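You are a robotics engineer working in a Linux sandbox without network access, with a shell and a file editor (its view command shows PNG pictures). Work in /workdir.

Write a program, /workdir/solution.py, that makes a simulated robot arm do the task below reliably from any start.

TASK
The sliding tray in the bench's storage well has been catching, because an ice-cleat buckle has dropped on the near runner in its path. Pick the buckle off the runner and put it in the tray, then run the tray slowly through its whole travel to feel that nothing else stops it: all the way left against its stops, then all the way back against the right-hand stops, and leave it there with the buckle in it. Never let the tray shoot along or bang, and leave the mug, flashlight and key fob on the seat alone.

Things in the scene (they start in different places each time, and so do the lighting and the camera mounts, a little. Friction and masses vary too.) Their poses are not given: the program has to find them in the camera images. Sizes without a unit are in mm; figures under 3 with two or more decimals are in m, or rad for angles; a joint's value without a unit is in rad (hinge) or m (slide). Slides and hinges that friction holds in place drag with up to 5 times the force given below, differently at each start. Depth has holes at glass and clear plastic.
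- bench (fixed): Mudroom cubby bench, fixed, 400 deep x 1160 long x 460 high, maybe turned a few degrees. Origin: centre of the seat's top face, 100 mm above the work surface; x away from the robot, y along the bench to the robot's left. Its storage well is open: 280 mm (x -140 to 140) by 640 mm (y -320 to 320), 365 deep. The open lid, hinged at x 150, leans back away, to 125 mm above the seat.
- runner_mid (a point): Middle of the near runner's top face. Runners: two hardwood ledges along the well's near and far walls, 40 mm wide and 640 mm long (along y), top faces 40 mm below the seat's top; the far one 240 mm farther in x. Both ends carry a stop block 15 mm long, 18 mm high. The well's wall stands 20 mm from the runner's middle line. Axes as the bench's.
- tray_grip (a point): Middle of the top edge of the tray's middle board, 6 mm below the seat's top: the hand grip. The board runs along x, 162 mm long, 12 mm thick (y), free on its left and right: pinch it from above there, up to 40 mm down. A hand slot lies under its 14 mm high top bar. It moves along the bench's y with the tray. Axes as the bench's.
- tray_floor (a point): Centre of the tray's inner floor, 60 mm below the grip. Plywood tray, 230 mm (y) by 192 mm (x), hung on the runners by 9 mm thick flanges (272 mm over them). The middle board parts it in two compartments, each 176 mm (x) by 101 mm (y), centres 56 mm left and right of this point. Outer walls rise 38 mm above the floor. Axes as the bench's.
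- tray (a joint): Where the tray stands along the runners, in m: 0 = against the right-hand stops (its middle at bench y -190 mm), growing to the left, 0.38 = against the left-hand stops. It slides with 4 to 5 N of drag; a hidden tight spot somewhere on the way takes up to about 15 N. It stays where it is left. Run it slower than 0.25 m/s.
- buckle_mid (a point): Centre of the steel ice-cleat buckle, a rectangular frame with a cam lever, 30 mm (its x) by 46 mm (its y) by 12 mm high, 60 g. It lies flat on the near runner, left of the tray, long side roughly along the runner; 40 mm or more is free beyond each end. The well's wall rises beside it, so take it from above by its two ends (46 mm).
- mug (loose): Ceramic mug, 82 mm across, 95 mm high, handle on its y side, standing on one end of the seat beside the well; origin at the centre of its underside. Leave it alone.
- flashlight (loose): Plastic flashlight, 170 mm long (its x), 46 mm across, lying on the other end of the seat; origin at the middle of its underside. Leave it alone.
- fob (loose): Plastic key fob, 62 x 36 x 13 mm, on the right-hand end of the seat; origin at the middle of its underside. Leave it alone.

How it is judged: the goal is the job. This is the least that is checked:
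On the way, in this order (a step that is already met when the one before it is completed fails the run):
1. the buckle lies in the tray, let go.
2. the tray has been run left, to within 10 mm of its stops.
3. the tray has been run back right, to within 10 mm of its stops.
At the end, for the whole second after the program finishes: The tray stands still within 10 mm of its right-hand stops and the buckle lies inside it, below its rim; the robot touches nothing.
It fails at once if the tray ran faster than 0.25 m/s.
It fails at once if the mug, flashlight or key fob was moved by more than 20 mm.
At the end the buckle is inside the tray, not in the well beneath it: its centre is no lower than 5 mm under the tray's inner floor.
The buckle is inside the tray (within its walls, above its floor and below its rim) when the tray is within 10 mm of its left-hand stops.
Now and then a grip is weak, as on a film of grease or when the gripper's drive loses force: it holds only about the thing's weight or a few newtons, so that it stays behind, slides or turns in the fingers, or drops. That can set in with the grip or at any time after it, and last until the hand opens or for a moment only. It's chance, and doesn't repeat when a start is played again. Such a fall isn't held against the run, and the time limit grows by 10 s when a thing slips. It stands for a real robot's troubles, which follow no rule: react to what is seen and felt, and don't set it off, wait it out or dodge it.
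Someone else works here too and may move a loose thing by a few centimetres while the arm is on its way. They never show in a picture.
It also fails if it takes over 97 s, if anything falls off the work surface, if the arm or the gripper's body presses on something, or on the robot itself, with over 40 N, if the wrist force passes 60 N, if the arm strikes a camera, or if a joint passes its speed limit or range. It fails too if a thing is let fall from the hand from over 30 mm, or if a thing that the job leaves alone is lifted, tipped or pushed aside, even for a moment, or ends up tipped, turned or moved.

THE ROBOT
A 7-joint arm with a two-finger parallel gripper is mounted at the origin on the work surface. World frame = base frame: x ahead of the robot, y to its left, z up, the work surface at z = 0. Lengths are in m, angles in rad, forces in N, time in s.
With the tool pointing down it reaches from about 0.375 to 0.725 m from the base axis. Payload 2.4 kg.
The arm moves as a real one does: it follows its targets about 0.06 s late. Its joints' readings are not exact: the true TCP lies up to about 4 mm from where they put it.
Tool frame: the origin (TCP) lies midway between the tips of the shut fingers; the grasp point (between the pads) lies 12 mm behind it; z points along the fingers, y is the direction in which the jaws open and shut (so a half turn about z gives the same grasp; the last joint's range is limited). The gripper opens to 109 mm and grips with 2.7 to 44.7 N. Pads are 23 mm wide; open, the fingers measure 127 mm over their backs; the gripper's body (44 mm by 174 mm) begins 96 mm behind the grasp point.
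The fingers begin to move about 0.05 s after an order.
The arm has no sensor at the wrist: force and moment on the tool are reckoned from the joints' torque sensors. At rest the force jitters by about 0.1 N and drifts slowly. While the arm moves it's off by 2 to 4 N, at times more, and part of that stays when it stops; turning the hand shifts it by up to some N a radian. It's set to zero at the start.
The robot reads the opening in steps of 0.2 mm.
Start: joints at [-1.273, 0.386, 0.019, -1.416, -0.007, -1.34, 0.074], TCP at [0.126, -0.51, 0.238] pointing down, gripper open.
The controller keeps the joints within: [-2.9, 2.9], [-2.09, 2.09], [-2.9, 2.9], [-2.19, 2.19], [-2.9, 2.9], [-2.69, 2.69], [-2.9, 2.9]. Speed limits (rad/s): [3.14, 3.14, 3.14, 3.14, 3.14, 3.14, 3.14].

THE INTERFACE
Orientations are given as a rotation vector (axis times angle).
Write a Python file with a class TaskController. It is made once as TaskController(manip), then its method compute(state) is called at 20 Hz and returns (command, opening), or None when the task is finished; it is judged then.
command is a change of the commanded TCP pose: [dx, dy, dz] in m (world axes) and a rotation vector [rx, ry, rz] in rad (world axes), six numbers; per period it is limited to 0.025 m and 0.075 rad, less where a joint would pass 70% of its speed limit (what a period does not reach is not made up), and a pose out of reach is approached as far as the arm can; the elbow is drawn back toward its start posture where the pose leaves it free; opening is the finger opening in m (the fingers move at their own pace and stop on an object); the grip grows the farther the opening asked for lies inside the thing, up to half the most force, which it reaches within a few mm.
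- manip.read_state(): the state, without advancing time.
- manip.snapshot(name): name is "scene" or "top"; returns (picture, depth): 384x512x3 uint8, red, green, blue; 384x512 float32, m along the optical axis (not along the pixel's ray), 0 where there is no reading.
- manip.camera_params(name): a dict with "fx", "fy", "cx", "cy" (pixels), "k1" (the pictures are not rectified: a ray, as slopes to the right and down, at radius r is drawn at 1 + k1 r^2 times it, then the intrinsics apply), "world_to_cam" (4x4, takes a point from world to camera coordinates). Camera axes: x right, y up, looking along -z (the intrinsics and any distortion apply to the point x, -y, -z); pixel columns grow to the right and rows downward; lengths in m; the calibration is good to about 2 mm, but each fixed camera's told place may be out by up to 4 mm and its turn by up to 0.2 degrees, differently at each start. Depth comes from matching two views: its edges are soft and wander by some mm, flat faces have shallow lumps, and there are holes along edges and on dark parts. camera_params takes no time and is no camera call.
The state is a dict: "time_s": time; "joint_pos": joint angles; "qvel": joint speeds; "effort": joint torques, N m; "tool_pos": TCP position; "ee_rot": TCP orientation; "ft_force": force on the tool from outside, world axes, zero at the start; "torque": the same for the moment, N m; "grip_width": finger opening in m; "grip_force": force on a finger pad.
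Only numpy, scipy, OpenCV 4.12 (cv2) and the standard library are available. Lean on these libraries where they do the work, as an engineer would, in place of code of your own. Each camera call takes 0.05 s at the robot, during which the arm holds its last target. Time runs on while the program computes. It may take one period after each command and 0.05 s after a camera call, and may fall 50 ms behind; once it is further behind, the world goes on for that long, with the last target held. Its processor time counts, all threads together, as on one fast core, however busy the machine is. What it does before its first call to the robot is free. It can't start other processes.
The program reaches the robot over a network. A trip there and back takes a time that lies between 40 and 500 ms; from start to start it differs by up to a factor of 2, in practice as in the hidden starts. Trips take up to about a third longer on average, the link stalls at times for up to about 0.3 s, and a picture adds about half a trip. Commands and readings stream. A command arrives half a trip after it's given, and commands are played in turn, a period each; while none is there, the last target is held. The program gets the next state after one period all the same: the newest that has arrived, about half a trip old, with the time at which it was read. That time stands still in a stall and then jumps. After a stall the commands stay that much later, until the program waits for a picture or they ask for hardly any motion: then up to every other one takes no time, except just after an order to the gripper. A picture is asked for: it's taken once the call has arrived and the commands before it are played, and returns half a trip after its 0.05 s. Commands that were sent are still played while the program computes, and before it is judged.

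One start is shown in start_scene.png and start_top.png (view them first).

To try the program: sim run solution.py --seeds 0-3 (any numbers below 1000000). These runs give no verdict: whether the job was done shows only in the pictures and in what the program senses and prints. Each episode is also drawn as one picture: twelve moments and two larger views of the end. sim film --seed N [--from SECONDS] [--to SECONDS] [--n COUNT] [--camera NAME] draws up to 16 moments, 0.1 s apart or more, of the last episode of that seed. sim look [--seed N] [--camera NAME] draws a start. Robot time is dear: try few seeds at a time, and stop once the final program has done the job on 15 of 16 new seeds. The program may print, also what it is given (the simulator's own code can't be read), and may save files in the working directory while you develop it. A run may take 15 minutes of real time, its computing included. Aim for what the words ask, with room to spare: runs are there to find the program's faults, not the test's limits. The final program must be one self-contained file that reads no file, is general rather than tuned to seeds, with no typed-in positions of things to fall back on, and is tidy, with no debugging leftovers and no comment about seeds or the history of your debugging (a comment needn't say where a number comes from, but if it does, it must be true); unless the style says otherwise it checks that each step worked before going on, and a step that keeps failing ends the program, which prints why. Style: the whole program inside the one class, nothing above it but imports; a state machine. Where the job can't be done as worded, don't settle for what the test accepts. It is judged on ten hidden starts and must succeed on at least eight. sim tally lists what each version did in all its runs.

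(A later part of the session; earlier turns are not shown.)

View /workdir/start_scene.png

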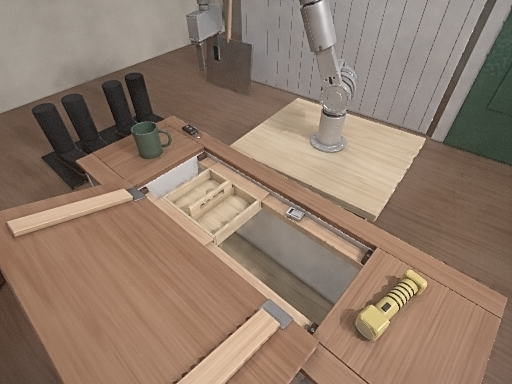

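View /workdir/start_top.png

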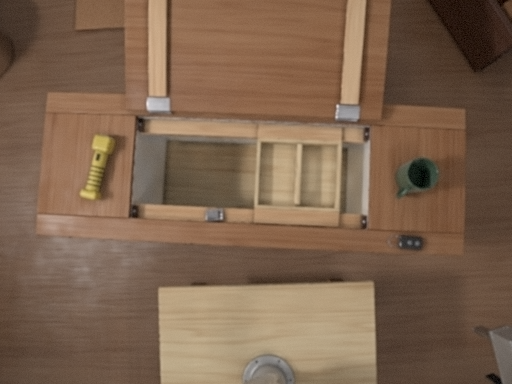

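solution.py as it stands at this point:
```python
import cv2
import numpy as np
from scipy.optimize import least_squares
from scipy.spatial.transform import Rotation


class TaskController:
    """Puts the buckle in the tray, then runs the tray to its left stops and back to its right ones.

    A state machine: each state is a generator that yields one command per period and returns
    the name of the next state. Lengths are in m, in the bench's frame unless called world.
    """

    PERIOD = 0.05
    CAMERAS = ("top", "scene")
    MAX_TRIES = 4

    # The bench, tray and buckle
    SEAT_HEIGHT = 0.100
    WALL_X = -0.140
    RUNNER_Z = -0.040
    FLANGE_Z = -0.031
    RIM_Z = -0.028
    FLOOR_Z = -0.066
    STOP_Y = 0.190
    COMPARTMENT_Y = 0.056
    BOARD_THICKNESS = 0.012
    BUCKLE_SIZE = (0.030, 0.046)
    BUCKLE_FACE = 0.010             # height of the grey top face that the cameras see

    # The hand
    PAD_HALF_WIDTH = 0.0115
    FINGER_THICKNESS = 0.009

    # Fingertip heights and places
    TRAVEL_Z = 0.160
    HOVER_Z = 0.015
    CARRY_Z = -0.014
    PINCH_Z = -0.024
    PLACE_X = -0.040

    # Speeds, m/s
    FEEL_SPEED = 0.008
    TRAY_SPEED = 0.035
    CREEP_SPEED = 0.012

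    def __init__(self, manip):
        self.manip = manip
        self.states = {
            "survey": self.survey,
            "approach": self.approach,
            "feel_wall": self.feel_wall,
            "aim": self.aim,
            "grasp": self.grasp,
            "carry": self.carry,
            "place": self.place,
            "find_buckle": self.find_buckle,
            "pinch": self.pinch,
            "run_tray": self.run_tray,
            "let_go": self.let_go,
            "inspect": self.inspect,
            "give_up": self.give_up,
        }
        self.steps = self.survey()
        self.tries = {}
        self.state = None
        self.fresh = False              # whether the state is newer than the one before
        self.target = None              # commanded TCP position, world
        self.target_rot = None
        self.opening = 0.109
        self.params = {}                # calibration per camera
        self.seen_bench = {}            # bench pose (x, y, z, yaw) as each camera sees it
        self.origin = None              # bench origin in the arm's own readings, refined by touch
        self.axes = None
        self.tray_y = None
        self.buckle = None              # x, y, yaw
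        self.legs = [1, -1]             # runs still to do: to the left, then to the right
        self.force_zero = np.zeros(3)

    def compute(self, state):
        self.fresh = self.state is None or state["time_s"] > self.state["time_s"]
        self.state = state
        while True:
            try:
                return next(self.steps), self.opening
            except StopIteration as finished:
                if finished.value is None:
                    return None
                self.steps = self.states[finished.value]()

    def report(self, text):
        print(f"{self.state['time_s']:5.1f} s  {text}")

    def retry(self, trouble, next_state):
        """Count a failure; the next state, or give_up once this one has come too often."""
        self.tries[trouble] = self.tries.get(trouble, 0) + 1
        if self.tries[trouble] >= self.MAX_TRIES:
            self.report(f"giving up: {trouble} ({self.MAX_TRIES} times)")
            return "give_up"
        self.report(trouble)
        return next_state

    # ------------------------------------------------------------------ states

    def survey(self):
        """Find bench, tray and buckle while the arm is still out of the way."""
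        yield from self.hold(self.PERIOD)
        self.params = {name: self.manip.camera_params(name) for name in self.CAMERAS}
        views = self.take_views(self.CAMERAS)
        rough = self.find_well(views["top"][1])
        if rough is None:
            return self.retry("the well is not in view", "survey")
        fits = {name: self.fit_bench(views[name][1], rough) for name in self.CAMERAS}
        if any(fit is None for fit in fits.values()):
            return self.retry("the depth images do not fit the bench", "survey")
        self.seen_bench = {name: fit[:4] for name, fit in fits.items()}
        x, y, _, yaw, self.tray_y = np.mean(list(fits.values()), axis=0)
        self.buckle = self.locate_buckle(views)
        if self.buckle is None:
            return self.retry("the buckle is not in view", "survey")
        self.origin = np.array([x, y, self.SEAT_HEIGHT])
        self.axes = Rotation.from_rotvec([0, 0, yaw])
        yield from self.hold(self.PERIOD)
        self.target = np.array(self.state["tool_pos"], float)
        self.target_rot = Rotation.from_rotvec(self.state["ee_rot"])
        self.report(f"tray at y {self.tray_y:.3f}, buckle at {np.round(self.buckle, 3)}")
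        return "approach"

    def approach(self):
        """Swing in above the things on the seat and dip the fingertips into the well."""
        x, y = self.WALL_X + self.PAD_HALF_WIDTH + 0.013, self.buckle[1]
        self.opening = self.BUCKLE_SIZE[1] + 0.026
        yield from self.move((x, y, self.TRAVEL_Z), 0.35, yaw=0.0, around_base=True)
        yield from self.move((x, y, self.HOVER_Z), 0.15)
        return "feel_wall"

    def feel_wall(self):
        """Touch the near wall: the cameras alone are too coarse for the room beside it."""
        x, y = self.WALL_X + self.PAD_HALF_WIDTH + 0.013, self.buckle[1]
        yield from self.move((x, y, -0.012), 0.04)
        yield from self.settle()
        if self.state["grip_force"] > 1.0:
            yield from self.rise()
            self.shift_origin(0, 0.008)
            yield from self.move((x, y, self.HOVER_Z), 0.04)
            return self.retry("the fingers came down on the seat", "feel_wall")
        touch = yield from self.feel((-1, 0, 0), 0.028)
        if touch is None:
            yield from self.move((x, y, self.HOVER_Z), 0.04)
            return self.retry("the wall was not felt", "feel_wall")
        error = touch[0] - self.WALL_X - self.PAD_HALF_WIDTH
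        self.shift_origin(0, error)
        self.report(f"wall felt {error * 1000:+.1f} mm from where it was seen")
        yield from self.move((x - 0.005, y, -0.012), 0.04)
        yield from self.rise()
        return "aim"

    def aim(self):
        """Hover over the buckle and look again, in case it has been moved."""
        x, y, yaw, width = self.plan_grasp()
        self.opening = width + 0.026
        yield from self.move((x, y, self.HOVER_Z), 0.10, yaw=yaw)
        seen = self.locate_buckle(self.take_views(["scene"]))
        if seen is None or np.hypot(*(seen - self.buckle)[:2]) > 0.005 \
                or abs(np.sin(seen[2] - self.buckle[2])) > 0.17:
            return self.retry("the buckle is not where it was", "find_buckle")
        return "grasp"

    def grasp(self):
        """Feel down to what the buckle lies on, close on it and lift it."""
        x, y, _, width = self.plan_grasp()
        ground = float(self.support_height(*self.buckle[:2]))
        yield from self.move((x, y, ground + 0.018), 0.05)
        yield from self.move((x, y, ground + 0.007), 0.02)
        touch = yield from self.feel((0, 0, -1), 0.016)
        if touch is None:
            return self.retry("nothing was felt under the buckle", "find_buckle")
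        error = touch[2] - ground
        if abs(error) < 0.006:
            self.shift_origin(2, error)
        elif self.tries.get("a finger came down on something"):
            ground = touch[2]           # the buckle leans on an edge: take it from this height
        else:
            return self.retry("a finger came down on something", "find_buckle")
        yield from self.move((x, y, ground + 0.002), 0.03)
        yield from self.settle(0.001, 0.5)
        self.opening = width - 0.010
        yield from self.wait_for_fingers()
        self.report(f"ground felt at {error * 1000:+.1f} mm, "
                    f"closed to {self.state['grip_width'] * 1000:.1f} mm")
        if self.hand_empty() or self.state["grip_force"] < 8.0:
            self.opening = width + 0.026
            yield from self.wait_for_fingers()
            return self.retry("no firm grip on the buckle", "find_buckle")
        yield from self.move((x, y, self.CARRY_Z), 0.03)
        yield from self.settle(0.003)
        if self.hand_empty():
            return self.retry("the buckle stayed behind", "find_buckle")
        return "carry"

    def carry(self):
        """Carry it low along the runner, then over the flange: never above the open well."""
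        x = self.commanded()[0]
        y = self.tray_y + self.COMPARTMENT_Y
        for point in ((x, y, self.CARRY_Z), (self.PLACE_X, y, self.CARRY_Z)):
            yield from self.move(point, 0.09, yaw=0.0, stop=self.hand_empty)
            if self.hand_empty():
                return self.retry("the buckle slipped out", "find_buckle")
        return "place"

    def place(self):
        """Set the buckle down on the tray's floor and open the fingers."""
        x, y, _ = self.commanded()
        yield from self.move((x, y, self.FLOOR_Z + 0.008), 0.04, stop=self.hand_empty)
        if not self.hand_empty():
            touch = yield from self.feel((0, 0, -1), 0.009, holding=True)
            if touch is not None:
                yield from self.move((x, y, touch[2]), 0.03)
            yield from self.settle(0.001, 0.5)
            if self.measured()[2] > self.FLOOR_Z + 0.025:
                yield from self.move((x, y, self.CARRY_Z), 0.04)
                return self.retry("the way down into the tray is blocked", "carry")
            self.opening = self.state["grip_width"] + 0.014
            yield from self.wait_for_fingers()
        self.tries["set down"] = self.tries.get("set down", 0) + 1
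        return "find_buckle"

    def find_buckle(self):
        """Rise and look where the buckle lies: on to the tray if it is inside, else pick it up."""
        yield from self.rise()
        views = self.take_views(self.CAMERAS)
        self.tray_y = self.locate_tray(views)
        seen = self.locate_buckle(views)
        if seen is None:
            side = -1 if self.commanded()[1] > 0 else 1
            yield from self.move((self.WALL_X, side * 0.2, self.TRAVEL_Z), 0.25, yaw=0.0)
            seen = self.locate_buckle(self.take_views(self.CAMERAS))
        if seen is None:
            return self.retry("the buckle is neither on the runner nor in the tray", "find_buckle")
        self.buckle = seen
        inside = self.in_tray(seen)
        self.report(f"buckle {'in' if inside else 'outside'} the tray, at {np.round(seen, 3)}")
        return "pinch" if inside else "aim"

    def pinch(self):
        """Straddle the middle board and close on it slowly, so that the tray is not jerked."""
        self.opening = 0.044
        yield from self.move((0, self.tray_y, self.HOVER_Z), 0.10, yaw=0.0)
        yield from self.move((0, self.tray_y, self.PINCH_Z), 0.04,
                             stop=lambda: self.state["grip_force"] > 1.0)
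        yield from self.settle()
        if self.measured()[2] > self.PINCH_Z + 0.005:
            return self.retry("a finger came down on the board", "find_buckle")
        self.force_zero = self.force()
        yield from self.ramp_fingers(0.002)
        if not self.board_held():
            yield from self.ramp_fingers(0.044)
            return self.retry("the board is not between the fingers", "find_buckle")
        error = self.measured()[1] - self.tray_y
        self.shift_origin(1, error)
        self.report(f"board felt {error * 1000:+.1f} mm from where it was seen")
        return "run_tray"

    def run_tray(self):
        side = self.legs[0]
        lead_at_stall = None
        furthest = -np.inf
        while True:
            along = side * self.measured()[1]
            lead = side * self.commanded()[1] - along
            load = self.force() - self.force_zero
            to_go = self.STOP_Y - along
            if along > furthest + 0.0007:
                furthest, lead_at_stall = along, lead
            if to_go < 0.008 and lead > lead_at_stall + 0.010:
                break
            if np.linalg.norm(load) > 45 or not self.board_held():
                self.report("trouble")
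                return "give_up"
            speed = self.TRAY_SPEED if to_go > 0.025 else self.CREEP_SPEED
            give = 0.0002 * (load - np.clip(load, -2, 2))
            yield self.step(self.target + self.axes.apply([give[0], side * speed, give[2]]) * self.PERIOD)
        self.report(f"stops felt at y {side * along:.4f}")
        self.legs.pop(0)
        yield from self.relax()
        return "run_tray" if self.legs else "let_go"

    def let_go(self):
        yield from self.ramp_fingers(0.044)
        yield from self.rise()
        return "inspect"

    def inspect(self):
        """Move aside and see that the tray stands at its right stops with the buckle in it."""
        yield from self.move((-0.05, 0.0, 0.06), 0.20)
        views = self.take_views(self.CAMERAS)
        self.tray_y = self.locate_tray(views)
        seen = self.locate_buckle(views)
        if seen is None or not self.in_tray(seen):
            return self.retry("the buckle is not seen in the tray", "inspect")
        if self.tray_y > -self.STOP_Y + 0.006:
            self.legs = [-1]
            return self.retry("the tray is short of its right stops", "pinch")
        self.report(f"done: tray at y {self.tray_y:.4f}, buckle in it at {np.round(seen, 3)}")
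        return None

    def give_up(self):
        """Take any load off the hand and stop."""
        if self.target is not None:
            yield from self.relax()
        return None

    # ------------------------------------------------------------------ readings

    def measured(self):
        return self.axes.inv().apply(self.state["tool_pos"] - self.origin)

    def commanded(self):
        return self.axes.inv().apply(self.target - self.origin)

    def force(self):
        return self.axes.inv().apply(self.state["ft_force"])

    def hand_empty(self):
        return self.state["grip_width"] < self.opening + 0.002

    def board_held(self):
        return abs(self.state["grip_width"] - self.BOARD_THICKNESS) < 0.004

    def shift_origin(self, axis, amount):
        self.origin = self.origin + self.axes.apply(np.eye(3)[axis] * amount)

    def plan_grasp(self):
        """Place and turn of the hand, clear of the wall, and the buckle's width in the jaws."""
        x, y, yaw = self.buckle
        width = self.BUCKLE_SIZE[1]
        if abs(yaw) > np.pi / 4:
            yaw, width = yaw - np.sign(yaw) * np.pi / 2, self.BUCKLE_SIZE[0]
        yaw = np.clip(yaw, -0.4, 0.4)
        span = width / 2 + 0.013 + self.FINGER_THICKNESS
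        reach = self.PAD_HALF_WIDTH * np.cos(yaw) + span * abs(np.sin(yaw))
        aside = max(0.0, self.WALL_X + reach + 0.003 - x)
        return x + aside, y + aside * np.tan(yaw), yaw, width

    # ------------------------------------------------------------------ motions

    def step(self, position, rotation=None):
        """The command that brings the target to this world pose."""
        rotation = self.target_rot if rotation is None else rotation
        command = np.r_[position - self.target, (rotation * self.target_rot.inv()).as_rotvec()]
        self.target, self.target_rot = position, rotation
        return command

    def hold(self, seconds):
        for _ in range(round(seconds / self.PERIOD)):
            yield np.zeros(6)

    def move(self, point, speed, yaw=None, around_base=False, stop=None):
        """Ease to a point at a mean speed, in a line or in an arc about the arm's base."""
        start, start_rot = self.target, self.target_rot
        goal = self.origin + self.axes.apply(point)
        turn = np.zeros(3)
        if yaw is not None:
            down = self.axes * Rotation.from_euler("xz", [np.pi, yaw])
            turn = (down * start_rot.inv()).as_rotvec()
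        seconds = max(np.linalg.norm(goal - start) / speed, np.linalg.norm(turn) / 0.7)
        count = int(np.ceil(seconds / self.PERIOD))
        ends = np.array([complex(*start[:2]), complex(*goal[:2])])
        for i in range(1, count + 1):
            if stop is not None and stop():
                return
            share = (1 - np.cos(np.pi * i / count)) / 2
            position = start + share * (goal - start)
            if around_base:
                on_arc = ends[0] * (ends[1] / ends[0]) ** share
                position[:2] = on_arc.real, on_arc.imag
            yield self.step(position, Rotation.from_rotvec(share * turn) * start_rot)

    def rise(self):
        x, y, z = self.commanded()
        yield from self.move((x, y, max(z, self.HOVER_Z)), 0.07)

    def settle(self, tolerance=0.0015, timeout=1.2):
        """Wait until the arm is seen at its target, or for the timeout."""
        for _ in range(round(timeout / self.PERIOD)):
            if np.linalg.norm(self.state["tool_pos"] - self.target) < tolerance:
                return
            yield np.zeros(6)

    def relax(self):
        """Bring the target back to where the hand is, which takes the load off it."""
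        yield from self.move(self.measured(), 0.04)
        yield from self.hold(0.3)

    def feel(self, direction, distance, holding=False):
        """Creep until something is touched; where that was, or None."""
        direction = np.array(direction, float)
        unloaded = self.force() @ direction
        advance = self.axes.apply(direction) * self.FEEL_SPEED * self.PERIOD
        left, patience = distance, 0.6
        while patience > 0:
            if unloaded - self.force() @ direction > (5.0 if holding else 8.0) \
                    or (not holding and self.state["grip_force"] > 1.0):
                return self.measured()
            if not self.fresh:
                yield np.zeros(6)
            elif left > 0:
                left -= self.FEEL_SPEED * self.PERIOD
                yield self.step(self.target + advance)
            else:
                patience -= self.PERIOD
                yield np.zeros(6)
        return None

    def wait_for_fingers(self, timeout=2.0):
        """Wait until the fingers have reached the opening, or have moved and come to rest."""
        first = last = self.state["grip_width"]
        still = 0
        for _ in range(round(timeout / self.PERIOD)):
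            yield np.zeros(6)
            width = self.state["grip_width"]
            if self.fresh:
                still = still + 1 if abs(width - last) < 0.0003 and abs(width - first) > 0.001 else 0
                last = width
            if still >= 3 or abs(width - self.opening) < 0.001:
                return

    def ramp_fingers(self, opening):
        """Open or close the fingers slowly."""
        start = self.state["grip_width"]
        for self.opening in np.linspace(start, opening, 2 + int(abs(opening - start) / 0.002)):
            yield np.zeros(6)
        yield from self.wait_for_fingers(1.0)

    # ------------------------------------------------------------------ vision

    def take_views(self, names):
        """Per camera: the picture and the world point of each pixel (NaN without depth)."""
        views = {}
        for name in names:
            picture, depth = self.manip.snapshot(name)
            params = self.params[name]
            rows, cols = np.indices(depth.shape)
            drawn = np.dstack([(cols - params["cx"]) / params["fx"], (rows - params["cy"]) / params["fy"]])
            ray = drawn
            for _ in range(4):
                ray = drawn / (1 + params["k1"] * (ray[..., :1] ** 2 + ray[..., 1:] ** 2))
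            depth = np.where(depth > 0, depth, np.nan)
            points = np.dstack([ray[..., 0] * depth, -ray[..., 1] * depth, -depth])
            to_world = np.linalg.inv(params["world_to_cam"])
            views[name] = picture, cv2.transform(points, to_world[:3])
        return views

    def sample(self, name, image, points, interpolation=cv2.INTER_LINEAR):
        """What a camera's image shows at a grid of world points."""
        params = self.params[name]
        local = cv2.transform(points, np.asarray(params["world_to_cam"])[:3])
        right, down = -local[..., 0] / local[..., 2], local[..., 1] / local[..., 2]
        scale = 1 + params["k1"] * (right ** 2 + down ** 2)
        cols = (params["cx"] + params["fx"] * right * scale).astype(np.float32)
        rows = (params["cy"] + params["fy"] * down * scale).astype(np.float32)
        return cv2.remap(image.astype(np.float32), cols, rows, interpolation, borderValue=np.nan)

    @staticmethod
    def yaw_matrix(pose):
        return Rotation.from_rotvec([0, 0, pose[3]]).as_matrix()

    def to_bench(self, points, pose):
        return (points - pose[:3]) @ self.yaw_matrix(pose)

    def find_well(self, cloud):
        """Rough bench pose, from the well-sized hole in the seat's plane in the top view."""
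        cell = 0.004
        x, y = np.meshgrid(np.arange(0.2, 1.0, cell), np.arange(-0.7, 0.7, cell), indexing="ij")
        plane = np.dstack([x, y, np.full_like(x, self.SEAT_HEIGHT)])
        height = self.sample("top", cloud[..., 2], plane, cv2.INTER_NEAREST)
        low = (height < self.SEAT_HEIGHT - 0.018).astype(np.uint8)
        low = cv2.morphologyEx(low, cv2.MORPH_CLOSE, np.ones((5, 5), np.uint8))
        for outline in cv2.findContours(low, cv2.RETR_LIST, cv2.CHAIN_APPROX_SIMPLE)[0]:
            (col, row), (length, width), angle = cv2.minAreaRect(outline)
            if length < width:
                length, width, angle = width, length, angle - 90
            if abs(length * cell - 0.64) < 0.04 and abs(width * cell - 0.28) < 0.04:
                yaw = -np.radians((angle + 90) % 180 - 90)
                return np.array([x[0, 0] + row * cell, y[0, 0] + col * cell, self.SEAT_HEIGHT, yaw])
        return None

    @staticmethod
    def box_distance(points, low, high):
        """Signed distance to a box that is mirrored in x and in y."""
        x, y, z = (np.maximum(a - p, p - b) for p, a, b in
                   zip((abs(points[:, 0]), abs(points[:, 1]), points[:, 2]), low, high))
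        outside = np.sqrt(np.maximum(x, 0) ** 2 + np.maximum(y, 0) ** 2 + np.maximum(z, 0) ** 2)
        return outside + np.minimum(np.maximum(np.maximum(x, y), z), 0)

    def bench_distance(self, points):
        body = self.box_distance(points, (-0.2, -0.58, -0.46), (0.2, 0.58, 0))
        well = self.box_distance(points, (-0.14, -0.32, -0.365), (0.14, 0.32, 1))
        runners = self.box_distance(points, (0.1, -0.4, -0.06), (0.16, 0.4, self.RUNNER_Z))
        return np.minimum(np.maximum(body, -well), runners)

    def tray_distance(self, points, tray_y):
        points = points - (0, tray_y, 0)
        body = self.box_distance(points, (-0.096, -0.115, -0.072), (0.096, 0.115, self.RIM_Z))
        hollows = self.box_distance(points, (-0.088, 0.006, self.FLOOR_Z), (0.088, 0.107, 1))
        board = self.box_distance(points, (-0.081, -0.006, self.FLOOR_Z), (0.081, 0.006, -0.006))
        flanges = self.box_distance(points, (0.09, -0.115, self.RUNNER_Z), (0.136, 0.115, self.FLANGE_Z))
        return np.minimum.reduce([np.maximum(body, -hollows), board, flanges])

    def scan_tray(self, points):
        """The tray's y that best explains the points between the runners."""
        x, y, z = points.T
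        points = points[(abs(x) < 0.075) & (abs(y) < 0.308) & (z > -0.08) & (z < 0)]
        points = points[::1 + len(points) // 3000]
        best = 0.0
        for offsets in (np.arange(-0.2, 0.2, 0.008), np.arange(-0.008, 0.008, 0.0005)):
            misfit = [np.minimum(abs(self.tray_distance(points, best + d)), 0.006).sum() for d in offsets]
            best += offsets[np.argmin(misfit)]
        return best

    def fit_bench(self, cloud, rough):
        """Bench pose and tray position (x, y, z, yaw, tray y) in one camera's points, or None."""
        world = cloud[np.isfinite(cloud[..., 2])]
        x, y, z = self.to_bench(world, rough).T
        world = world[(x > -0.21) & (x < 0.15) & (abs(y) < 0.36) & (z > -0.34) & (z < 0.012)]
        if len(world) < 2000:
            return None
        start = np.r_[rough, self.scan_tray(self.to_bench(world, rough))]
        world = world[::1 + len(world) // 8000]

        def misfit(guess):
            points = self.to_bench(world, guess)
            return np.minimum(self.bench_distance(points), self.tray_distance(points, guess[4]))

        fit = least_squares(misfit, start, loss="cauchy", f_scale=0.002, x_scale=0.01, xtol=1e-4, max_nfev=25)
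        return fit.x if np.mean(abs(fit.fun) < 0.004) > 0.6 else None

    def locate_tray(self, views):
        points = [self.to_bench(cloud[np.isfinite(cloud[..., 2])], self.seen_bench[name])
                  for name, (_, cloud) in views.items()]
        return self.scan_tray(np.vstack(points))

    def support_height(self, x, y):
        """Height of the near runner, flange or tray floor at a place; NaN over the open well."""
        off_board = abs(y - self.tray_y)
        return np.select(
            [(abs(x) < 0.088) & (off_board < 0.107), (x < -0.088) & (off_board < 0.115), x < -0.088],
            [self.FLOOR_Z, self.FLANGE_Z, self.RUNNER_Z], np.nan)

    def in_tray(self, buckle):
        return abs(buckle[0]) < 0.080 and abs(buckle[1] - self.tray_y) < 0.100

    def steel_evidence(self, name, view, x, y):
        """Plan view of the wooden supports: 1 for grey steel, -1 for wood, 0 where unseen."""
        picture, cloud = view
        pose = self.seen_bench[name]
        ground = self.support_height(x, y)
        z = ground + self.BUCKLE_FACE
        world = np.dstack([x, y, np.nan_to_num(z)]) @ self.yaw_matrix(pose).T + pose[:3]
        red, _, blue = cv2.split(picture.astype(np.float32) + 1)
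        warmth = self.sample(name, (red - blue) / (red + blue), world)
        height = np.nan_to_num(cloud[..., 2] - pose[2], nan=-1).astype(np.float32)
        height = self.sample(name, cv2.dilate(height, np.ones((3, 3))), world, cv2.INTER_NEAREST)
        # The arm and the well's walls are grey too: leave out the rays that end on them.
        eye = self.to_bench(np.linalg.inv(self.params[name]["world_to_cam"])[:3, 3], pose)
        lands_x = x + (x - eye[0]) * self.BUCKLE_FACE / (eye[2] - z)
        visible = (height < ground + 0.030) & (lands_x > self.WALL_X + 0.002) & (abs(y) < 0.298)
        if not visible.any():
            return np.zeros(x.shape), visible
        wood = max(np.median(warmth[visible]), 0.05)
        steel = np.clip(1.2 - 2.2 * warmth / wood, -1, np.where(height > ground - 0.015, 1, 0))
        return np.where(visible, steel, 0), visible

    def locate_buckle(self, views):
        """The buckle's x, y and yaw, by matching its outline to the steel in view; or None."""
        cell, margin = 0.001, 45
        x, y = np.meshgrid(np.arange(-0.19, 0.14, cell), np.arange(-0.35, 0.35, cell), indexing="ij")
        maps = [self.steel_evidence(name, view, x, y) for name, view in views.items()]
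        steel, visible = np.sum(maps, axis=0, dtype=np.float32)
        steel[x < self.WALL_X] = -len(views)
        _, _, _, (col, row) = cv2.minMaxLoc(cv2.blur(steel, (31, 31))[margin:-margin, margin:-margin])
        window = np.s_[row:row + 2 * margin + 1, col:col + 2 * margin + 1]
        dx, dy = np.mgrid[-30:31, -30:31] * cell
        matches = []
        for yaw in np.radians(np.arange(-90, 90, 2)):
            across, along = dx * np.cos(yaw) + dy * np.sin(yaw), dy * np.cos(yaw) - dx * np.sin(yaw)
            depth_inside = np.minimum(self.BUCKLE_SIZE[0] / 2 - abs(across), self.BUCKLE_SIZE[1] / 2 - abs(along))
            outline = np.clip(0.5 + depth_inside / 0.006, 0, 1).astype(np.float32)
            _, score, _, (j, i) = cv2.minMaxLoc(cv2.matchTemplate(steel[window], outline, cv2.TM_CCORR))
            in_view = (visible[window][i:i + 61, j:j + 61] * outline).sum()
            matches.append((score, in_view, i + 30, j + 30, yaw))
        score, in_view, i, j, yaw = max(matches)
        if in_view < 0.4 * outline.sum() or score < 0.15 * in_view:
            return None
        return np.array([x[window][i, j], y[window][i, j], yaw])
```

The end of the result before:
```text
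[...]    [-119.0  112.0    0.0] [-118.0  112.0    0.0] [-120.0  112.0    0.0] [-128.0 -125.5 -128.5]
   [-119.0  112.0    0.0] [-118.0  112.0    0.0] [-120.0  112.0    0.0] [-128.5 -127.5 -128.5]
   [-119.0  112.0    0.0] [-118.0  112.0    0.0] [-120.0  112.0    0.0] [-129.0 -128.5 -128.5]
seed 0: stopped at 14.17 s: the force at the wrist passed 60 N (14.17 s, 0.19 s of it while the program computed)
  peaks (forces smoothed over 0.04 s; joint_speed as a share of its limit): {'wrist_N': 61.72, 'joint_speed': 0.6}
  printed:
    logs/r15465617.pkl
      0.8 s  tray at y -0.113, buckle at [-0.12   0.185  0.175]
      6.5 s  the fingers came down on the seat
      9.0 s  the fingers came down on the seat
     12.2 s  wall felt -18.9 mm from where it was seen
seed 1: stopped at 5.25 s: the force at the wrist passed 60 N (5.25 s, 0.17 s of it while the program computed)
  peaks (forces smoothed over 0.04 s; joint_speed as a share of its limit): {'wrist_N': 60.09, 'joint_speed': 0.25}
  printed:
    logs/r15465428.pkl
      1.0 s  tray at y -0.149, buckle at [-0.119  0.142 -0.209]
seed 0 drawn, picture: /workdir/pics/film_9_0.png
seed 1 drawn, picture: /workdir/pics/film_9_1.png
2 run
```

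```bash
cd /workdir; python3 lg.py logs/r15465617.pkl 0 15 3;  python3 lg.py logs/r15465428.pkl 0 15 3
```

View /workdir/pics/film_9_1.png

```text
approach 0.77 [-428.7 -525.8  136.0] [-429.7 -526.2  135.9] [-0.0 -0.6 -0.1] v 0 op 72.0 108.8 0.0
approach 0.92 [-413.9 -520.5  136.4] [-429.7 -526.2  135.9] [ 0.2 -0.4  0.1] v 0 op 72.0 108.8 0.0
approach 1.07 [-382.7 -507.6  137.3] [-427.7 -525.4  136.0] [-0.9 -0.9 -0.0] v 15 op 72.0 99.8 0.0
approach 1.22 [-337.8 -484.6  138.7] [-408.2 -518.2  137.0] [-0.2 -0.2 -1.4] v 66 op 72.0 78.5 0.0
approach 1.37 [-283.5 -448.8  140.5] [-369.6 -502.0  138.6] [-2.8  1.2 -2.1] v 128 op 72.0 72.3 0.0
approach 1.52 [-225.6 -398.3  142.7] [-319.2 -475.3  140.4] [-3.0 -0.6  0.6] v 204 op 72.0 72.1 0.0
approach 1.67 [-170.7 -333.0  145.0] [-262.5 -434.6  142.7] [-4.2  1.3 -1.3] v 304 op 72.0 72.1 0.0
approach 1.82 [-124.9 -255.5  147.5] [-207.6 -382.1  145.3] [-1.8 -0.1 -1.4] v 369 op 72.0 72.1 0.0
approach 1.97 [ -92.7 -170.4  150.1] [-162.4 -321.3  147.4] [-3.0  0.4 -1.1] v 421 op 72.0 72.1 0.0
approach 2.12 [-75.8 -84.2 152.5] [-128.2 -253.8  149.5] [-5.3 -1.4 -1.1] v 463 op 72.0 72.1 0.0
approach 2.27 [-72.9  -3.3 154.7] [-106.0 -181.3  151.6] [-6.1 -1.5 -0.6] v 493 op 72.0 72.1 0.0
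approach 2.42 [-80.4  66.6 156.6] [ -96.6 -106.3  153.8] [-4.7 -1.6 -0.3] v 499 op 72.0 72.1 0.0
approach 2.57 [-93.1 121.9 158.2] [-98.7 -33.4 155.9] [-4.2 -1.5 -0.7] v 478 op 72.0 72.1 0.0
approach 2.72 [-105.7  160.3  159.3] [-109.0   35.0  157.9] [-7.0  0.9 -1.9] v 439 op 72.0 72.1 0.0
approach 2.87 [-113.8  181.0  159.9] [-122.7   84.3  159.4] [-6.5 -3.2 -1.0] v 293 op 72.0 72.1 0.0
approach 3.02 [-115.5  185.0  159.1] [-134.2  116.3  160.4] [-6.1 -3.2 -2.1] v 175 op 72.0 72.1 0.0
approach 3.17 [-115.5  185.0  146.2] [-140.5  130.7  160.8] [-5.8 -3.3 -1.9] v 41 op 72.0 72.1 0.0
approach 3.32 [-115.5  185.0  120.4] [-140.6  127.3  158.1] [-7.4 -2.4  0.4] v -39 op 72.0 72.1 0.0
approach 3.47 [-115.5  185.0   87.5] [-140.4  122.9  140.3] [-8.8 -0.5  1.2] v -6 op 72.0 72.1 0.0
approach 3.62 [-115.5  185.0   54.6] [-140.9  124.1  111.4] [-6.3 -5.0 -2.0] v 6 op 72.0 72.1 0.0
approach 3.77 [-115.5  185.0   28.8] [-141.1  124.5   77.6] [-6.2 -4.5  0.2] v 1 op 72.0 72.1 0.0
approach 3.92 [-115.5  185.0   15.9] [-141.2  124.3   46.4] [-7.2 -1.3 -1.2] v -1 op 72.0 72.1 0.0
feel_wall 4.07 [-115.5  185.0   13.7] [-141.3  124.2   24.6] [-7.2 -1.8 -0.9] v -0 op 72.0 72.1 0.0
feel_wall 4.22 [-115.5  185.0    7.4] [-140.5  125.1   16.4] [-5.3 -1.6 -0.8] v 10 op 72.0 72.1 0.0
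feel_wall 4.37 [-115.5  185.0   -1.5] [-140.5  127.5   13.3] [-7.5 -4.0 -2.6] v 19 op 72.0 72.1 0.0
feel_wall 4.52 [-115.5  185.0   -9.1] [-141.5  129.1    5.4] [-6.9 -3.9  0.6] v 8 op 72.0 72.1 0.0
feel_wall 4.67 [-115.5  185.0  -12.0] [-141.5  128.6   -1.3] [-14.7  -3.8  32.1] v -1 op 72.0 72.1 16.7
feel_wall 4.82 [-115.5  185.0  -12.0] [-141.4  128.6   -1.4] [-22.3  -5.1  49.2] v -0 op 72.0 72.1 25.1
feel_wall 4.97 [-115.5  185.0  -12.0] [-141.4  128.6   -1.4] [-23.2  -5.0  50.6] v -0 op 72.0 72.1 25.9
feel_wall 5.12 [-115.5  185.0  -12.0] [-141.4  128.6   -1.4] [-23.0  -5.1  50.0] v 0 op 72.0 72.1 25.6
feel_wall 5.27 [-115.5  185.0  -12.0] [-141.4  128.6   -1.4] [-22.9  -5.1  50.1] v -0 op 72.0 72.1 25.5
feel_wall 5.42 [-115.5  185.0  -12.0] [-141.4  128.6   -1.4] [-22.9  -4.9  49.8] v -0 op 72.0 72.1 25.5
feel_wall 5.57 [-115.5  185.0  -12.0] [-141.4  128.6   -1.4] [-22.9  -5.1  49.8] v 0 op 72.0 72.1 25.5
feel_wall 5.72 [-115.5  185.0  -12.0] [-141.4  128.6   -1.4] [-22.8  -4.8  49.5] v 0 op 72.0 72.1 25.4
feel_wall 5.87 [-115.5  185.0  -12.0] [-141.4  128.6   -1.4] [-22.8  -4.7  49.8] v -0 op 72.0 72.1 25.4
feel_wall 6.02 [-115.5  185.0   -3.7] [-141.4  128.6   -1.4] [-22.8  -4.6  49.6] v -0 op 72.0 72.1 25.4
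feel_wall 6.17 [-115.5  185.0   11.0] [-141.4  128.6   -1.4] [-19.5  -4.0  42.3] v -0 op 72.0 72.1 21.9
feel_wall 6.32 [-122.3  185.0   15.0] [-149.7  128.4    0.9] [-6.5 -1.8 -1.5] v -5 op 72.0 72.1 0.0
feel_wall 6.47 [-115.5  185.0   15.0] [-150.3  127.1   12.4] [-7.4 -2.5 -0.1] v 2 op 72.0 72.1 0.0
feel_wall 6.62 [-115.5  185.0   12.1] [-145.4  127.6   16.2] [-7.5 -2.0 -0.4] v 7 op 72.0 72.1 0.0
feel_wall 6.77 [-115.5  185.0    4.5] [-140.0  127.5   16.0] [-7.3 -2.4 -2.1] v -16 op 72.0 72.1 0.0
feel_wall 6.92 [-115.5  185.0   -4.4] [-138.7  126.4   11.9] [-7.1 -1.9  0.6] v 3 op 72.0 72.1 0.0
feel_wall 7.07 [-115.5  185.0  -10.7] [-139.9  125.3    2.7] [-7.4 -2.3 -1.0] v -10 op 72.0 72.1 0.0
feel_wall 7.22 [-115.5  185.0  -12.0] [-138.6  127.5   -5.1] [-4.1  0.3 -1.8] v 42 op 72.0 72.1 0.0
feel_wall 7.37 [-115.5  185.0  -12.0] [-139.5  127.9  -10.4] [-4.6 -3.6  0.4] v -1 op 72.0 72.1 0.9
feel_wall 7.52 [-115.5  185.0  -12.0] [-139.5  127.7  -10.8] [-2.4 -3.1  0.9] v -0 op 72.0 72.1 1.5
feel_wall 7.67 [-115.5  185.0  -12.0] [-139.5  127.7  -10.8] [-0.6 -2.4  1.1] v 0 op 72.0 72.1 2.1
feel_wall 7.82 [-115.5  185.0  -12.0] [-139.6  127.7  -10.8] [ 0.4 -1.1  1.4] v 0 op 72.0 72.1 2.5
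feel_wall 7.97 [-115.5  185.0  -12.0] [-139.6  127.7  -10.8] [ 0.4 -1.4  1.4] v 0 op 72.0 72.1 2.6
feel_wall 8.12 [-115.5  185.0  -12.0] [-139.6  127.7  -10.8] [ 0.5 -1.3  1.5] v -0 op 72.0 72.1 2.6
feel_wall 8.27 [-115.5  185.0  -12.0] [-139.6  127.7  -10.8] [ 0.4 -1.2  1.5] v 0 op 72.0 72.1 2.6
feel_wall 8.42 [-115.5  185.0  -11.0] [-139.6  127.7  -10.9] [ 0.5 -1.3  1.5] v -0 op 72.0 72.1 2.6
feel_wall 8.57 [-115.5  185.0    1.5] [-139.6  127.7  -10.9] [ 0.5 -1.3  1.6] v 0 op 72.0 72.1 2.6
feel_wall 8.72 [-115.5  185.0   14.0] [-139.6  127.4   -9.7] [  3.9  -1.1 -10.7] v -7 op 72.0 72.1 4.3
feel_wall 8.87 [-119.5  185.0   15.0] [-153.9  124.2    3.2] [-10.6  -3.5  -0.5] v -17 op 72.0 72.1 0.0
feel_wall 9.02 [-115.5  185.0   14.7] [-151.0  126.9   13.4] [-8.4 -4.3 -1.0] v 21 op 72.0 72.1 0.0
feel_wall 9.17 [-115.5  185.0    9.9] [-143.4  129.1   16.3] [-6.4 -2.3 -0.6] v 6 op 72.0 72.1 0.0
feel_wall 9.32 [-115.5  185.0    1.5] [-141.0  126.1   15.3] [-6.4 -2.0  0.7] v -26 op 72.0 72.1 0.0
feel_wall 9.47 [-115.5  185.0   -6.9] [-138.7  126.4    9.1] [-5.5 -3.8 -1.4] v 0 op 72.0 72.1 0.0
feel_wall 9.62 [-115.5  185.0  -11.7] [-140.8  125.9   -0.5] [-6.1 -3.8 -0.7] v 0 op 72.0 72.1 0.0
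feel_wall 9.77 [-115.5  185.0  -12.0] [-140.9  126.5   -8.3] [-7.4 -4.0 -0.3] v 3 op 72.0 72.1 0.0
feel_wall 9.92 [-115.5  185.0  -12.0] [-141.0  126.9  -11.2] [-6.0 -3.8  1.6] v 2 op 72.0 72.1 0.0
feel_wall 10.07 [-115.5  185.0  -12.0] [-141.0  127.0  -11.2] [-6.4 -4.3  1.4] v 0 op 72.0 72.1 0.0
feel_wall 10.22 [-115.5  185.0  -12.0] [-141.1  127.0  -11.3] [-6.2 -4.3  1.1] v -0 op 72.0 72.1 0.0
feel_wall 10.37 [-115.5  185.0  -12.0] [-141.3  126.9  -11.4] [-6.3 -4.3  1.5] v -0 op 72.0 72.1 0.0
feel_wall 10.52 [-115.5  185.0  -12.0] [-141.4  126.9  -11.5] [-6.2 -3.5  0.8] v -0 op 72.0 72.1 0.0
feel_wall 10.67 [-115.5  185.0  -12.0] [-141.5  126.8  -11.6] [-5.7 -3.7  1.2] v -0 op 72.0 72.1 0.0
feel_wall 10.82 [-115.5  185.0  -12.0] [-141.5  126.8  -11.6] [-6.1 -3.7  1.5] v 1 op 72.0 72.1 0.0
feel_wall 10.97 [-116.3  185.0  -12.0] [-141.1  126.9  -11.4] [-6.2 -3.0  0.8] v 1 op 72.0 72.1 0.0
feel_wall 11.12 [-117.5  185.0  -12.0] [-141.0  127.0  -11.3] [-6.7 -3.5  0.0] v 0 op 72.0 72.1 0.0
feel_wall 11.27 [-118.7  185.0  -12.0] [-140.8  127.6  -11.3] [-7.5 -3.5 -0.6] v 4 op 72.0 72.1 0.0
feel_wall 11.42 [-119.9  185.0  -12.0] [-142.5  127.4  -12.2] [-6.9 -3.2 -1.3] v -4 op 72.0 72.1 0.0
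feel_wall 11.57 [-121.1  185.0  -12.0] [-144.4  127.1  -11.9] [-6.3 -2.2 -1.9] v 0 op 72.0 72.1 0.0
feel_wall 11.72 [-122.3  185.0  -12.0] [-145.6  127.1  -11.5] [-5.4 -2.4 -1.0] v -0 op 72.0 72.1 0.0
feel_wall 11.87 [-123.5  185.0  -12.0] [-146.9  127.1  -11.3] [-5.6 -2.7 -2.2] v -0 op 72.0 72.1 0.0
feel_wall 12.02 [-124.7  185.0  -12.0] [-147.3  127.3  -11.2] [-4.4 -3.5 -2.2] v 2 op 72.0 72.1 0.1
feel_wall 12.17 [-107.3  185.0  -12.0] [-128.5  127.3  -11.1] [-2.0 -3.1 -4.3] v 0 op 72.0 72.1 1.4
feel_wall 12.32 [-115.1  185.0  -12.0] [-128.6  127.3  -11.0] [ 0.6 -1.3 -7.1] v -0 op 72.0 72.1 3.0
feel_wall 12.47 [-120.5  185.0  -12.0] [-128.6  127.3  -10.9] [  7.4  -1.2 -12.2] v 0 op 72.0 72.1 6.3
feel_wall 12.62 [-120.5  185.0   -3.7] [-128.7  127.4  -10.4] [ 22.6  -1.1 -27.5] v 0 op 72.0 72.1 13.4
feel_wall 12.77 [-120.5  185.0   11.0] [-128.7  127.3   -8.9] [ 23.1   0.3 -27.8] v -1 op 72.0 72.1 13.4
aim 12.92 [-120.2  185.0   15.0] [-145.1  125.3    1.7] [-7.9 -3.0 -8.5] v -31 op 72.0 72.1 0.0
aim 13.07 [-118.1  185.3   15.0] [-148.2  127.9   14.0] [-5.1 -2.1  0.5] v -8 op 72.0 72.1 0.0
grasp 13.49 [-117.9  185.4   13.4] [-144.2  126.6   15.6] [-9.8 -2.7 -0.7] v -4 op 72.0 72.1 0.0
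grasp 13.64 [-117.9  185.4    5.8] [-144.1  126.8   15.8] [-8.1 -4.5 -1.3] v 3 op 72.0 72.1 0.0
grasp 13.79 [-117.9  185.4   -5.4] [-141.1  127.9   14.5] [-6.7 -3.1 -0.0] v 9 op 72.0 72.1 0.0
grasp 13.94 [-117.9  185.4  -15.9] [-141.7  127.7    4.4] [-9.7 -3.7 -1.2] v -8 op 72.0 72.1 0.0
approach 1.01 [-518.6 -519.5  136.0] [-519.6 -519.7  135.9] [-0.3  0.3 -0.1] v 0 op 72.0 108.8 0.0
approach 1.16 [-502.7 -516.4  136.4] [-519.6 -519.7  135.9] [-0.4  0.2 -0.0] v 0 op 72.0 108.8 0.0
approach 1.31 [-468.8 -508.0  137.3] [-519.7 -519.7  135.9] [-0.1  0.4  0.2] v 0 op 72.0 108.8 0.0
approach 1.46 [-419.5 -491.4  138.7] [-513.0 -518.6  136.4] [-1.9  1.3 -0.8] v 14 op 72.0 92.9 0.0
approach 1.61 [-359.1 -463.0  140.6] [-484.2 -513.5  138.6] [ 0.2  1.4 -0.4] v 52 op 72.0 74.4 0.0
approach 1.76 [-293.4 -420.2  142.7] [-436.1 -500.0  139.9] [ 0.2  0.2 -0.1] v 116 op 72.0 72.1 0.0
approach 1.91 [-229.4 -361.9  145.1] [-378.6 -475.6  141.6] [0.6 0.0 1.2] v 191 op 72.0 72.1 0.0
approach 2.06 [-173.5 -290.1  147.5] [-314.4 -437.8  143.6] [ 0.7  0.3 -1.8] v 279 op 72.0 72.1 0.0
approach 2.21 [-131.0 -209.3  150.1] [-255.5 -389.4  145.7] [3.3 2.1 0.6] v 344 op 72.0 72.1 0.0
approach 2.36 [-104.3 -125.8  152.5] [-205.8 -331.7  147.8] [ 2.1  1.9 -0.0] v 405 op 72.0 72.1 0.0
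approach 2.51 [-92.6 -46.4 154.7] [-167.5 -266.3  149.9] [ 1.6  3.9 -0.8] v 444 op 72.0 72.1 0.0
approach 2.66 [-92.7  23.1 156.6] [-141.5 -196.0  152.1] [ 2.0  2.4 -1.8] v 478 op 72.0 72.1 0.0
approach 2.81 [-99.7  78.3 158.2] [-128.0 -123.4  154.2] [3.7 3.1 1.2] v 484 op 72.0 72.1 0.0
approach 2.96 [-108.2  117.0  159.3] [-125.2  -51.1  156.4] [3.4 3.9 0.3] v 481 op 72.0 72.1 0.0
approach 3.11 [-114.2  138.0  159.9] [-130.8   10.6  158.3] [ 3.2  5.1 -1.1] v 364 op 72.0 72.1 0.0
approach 3.26 [-115.5  142.0  159.1] [-139.8   54.8  159.6] [ 2.5  5.5 -0.2] v 256 op 72.0 72.1 0.0
approach 3.41 [-115.5  142.0  146.2] [-147.4   82.2  160.4] [2.5 6.4 0.8] v 150 op 72.0 72.1 0.0
approach 3.56 [-115.5  142.0  120.4] [-150.4   89.5  160.5] [ 4.3  7.4 -1.8] v 1 op 72.0 72.1 0.0
approach 3.71 [-115.5  142.0   87.5] [-150.5   84.5  153.7] [ 3.1  6.8 -0.7] v -42 op 72.0 72.1 0.0
approach 3.86 [-115.5  142.0   54.6] [-150.6   83.1  131.2] [1.7 5.0 1.7] v 9 op 72.0 72.1 0.0
approach 4.01 [-115.5  142.0   28.8] [-150.8   83.9   99.9] [1.4 6.2 0.1] v 4 op 72.0 72.1 0.0
approach 4.16 [-115.5  142.0   15.9] [-151.0   84.1   66.2] [2.0 6.0 0.1] v -0 op 72.0 72.1 0.0
feel_wall 4.31 [-115.5  142.0   13.7] [-151.2   83.9   37.4] [ 3.0  6.2 -1.5] v -1 op 72.0 72.1 0.0
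feel_wall 4.46 [-115.5  142.0    7.4] [-151.1   83.9   19.9] [ 2.2  4.3 -0.0] v 0 op 72.0 72.1 0.0
feel_wall 4.61 [-115.5  142.0   -1.5] [-150.2   83.9   15.6] [1.6 5.4 0.5] v 3 op 72.0 72.1 0.0
feel_wall 4.76 [-115.5  142.0   -9.1] [-149.9   85.4   10.9] [2.0 6.1 1.6] v 14 op 72.0 72.1 0.0
feel_wall 4.91 [-115.5  142.0  -12.0] [-150.4   88.1    2.2] [1.2 4.8 0.2] v 14 op 72.0 72.1 0.0
feel_wall 5.06 [-115.5  142.0  -12.0] [-150.5   88.6   -1.2] [-8.7  3.5 43.1] v -0 op 72.0 72.1 21.3
```

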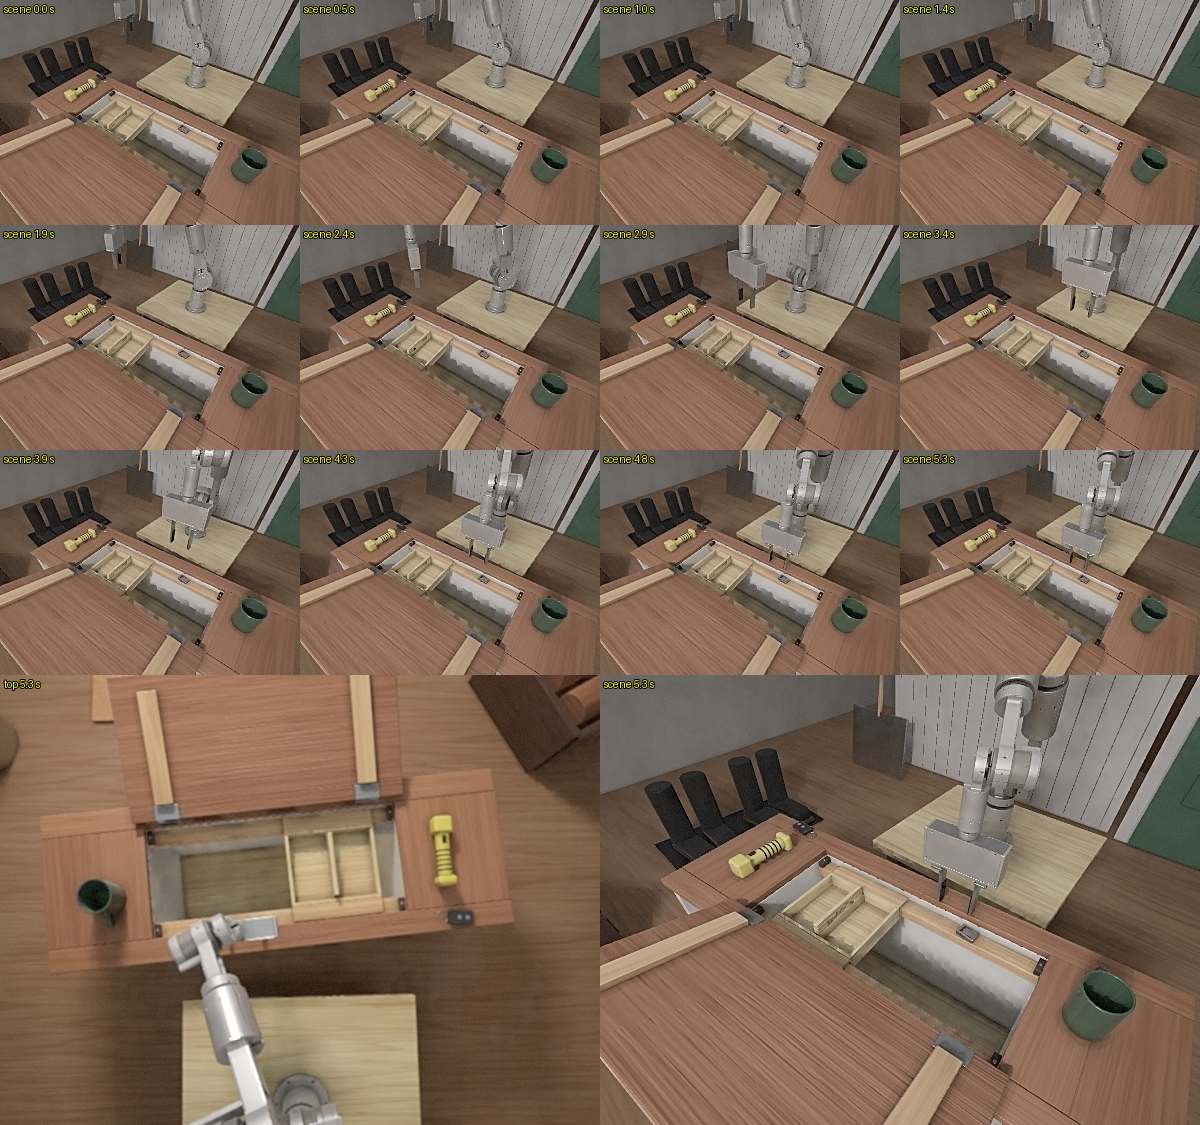

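```bash
cd /workdir; python3 - <<'E'
s=open('solution.py').read()
s=s.replace('''        yield from self.hold(self.PERIOD)
        self.target = np.array(self.state["tool_pos"], float)
        self.target_rot = Rotation.from_rotvec(self.state["ee_rot"])
''','''        self.take_pose_as_target()
''')
a=s.index('        x, y = self.WALL_X + self.PAD_HALF_WIDTH + 0.013, self.buckle[1]\n        self.opening'); b=s.index('        error = touch[0] - self.WALL_X')
s=s[:a]+'''        x, y = self.PROBE_X, self.buckle[1]
        self.opening = self.BUCKLE_SIZE[1] + 2 * self.JAW_ROOM
        yield from self.move((x, y, self.TRAVEL_Z), 0.27, yaw=0.0, around_base=True)
        yield from self.move((x, y, self.HOVER_Z), 0.14)
        yield from self.come_to_rest()
        missed = np.linalg.norm(self.state["tool_pos"] - self.target)
        self.take_pose_as_target()
        if missed > 0.008:
            return self.retry("the arm did not arrive over the runner", "approach")
        return "feel_wall"

    def feel_wall(self):
        """Touch the near wall: the cameras alone are too coarse for the room beside it."""
        x, y = self.PROBE_X, self.buckle[1]
        yield from self.move((x, y, 0.003), 0.03, yaw=0.0)
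        if (yield from self.feel((0, 0, -1), 0.011, speed=0.014, patience=0.2)) is not None:
            yield from self.rise()
            self.shift_origin(0, 0.008)
            yield from self.move((x, y, self.HOVER_Z), 0.04)
            return self.retry("the fingers came down on the seat", "feel_wall")
        touch = yield from self.feel((-1, 0, 0), 0.028)
        if touch is None:
            yield from self.move((x, y, self.HOVER_Z), 0.04)
            return self.retry("the wall was not felt", "feel_wall")
'''+s[b:]
s=s.replace("(x - 0.005, y, -0.012), 0.04)","(x - 0.005, y, self.commanded()[2]), 0.04)")
s=s.replace("width + 0.026","width + 2 * self.JAW_ROOM").replace("span = width / 2 + 0.013","span = width / 2 + self.JAW_ROOM")
s=s.replace("    FINGER_THICKNESS = 0.009\n","    FINGER_THICKNESS = 0.009\n    JAW_ROOM = 0.013                # gap at each end of the buckle before closing\n")
s=s.replace("    PLACE_X = -0.040\n","    PROBE_X = -0.114\n    PLACE_X = -0.040\n")
s=s.replace('''    def feel(self, direction, distance, holding=False):''','''    def feel(self, direction, distance, speed=FEEL_SPEED, patience=0.6, holding=False):''')
s=s.replace("self.axes.apply(direction) * self.FEEL_SPEED * self.PERIOD\n        left, patience = distance, 0.6","self.axes.apply(direction) * speed * self.PERIOD\n        left = distance").replace("left -= self.FEEL_SPEED * self.PERIOD","left -= speed * self.PERIOD")
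s=s.replace('''    def hold(self, seconds):''','''    def take_pose_as_target(self):
        self.target = np.array(self.state["tool_pos"], float)
        self.target_rot = Rotation.from_rotvec(self.state["ee_rot"])

    def come_to_rest(self, timeout=2.0):
        """Wait until the hand has stood still for six readings."""
        seen = []
        for _ in range(round(timeout / self.PERIOD)):
            yield np.zeros(6)
            if self.fresh:
                seen.append(self.state["tool_pos"])
            if len(seen) >= 6 and np.ptp(seen[-6:], axis=0).max() < 0.0008:
                return

    def hold(self, seconds):''')
s=s.replace('''        seconds = max(np.linalg.norm(goal - start) / speed, np.linalg.norm(turn) / 0.7)
        count = int(np.ceil(seconds / self.PERIOD))
        ends = np.array([complex(*start[:2]), complex(*goal[:2])])
''','''        ends = np.array([complex(*start[:2]), complex(*goal[:2])])
        length = np.linalg.norm(goal - start)
        if around_base:
            length = max(length, abs(np.log(ends[1] / ends[0])) * abs(ends).max())
        count = int(np.ceil(max(length / speed, np.linalg.norm(turn) / 0.6) / self.PERIOD))
''')
open('solution.py','w').write(s)
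E
cat solution.py wrap.txt > dev.py; sim run dev.py --seeds 0
```

```text
seed 0: ran (63.38 s, 0.24 s of it while the program computed)
  peaks (forces smoothed over 0.04 s; joint_speed as a share of its limit): {'wrist_N': 26.49, 'joint_speed': 0.25}
  printed:
    logs/r15528988.pkl
      0.0 s  tray at y -0.113, buckle at [-0.12   0.185  0.175]
      9.9 s  wall felt -3.1 mm from where it was seen
     14.9 s  ground felt at -0.9 mm, closed to 45.7 mm
     25.0 s  buckle in the tray, at [-0.043 -0.058  0.   ]
     32.0 s  board felt +2.5 mm from where it was seen
     43.1 s  stops felt at y 0.1881
     57.5 s  stops felt at y -0.1906
     61.4 s  done: tray at y -0.1905, buckle in it at [-0.043 -0.135  0.   ]
seed 0 drawn, picture: /workdir/pics/film_10_0.png
1 run
```

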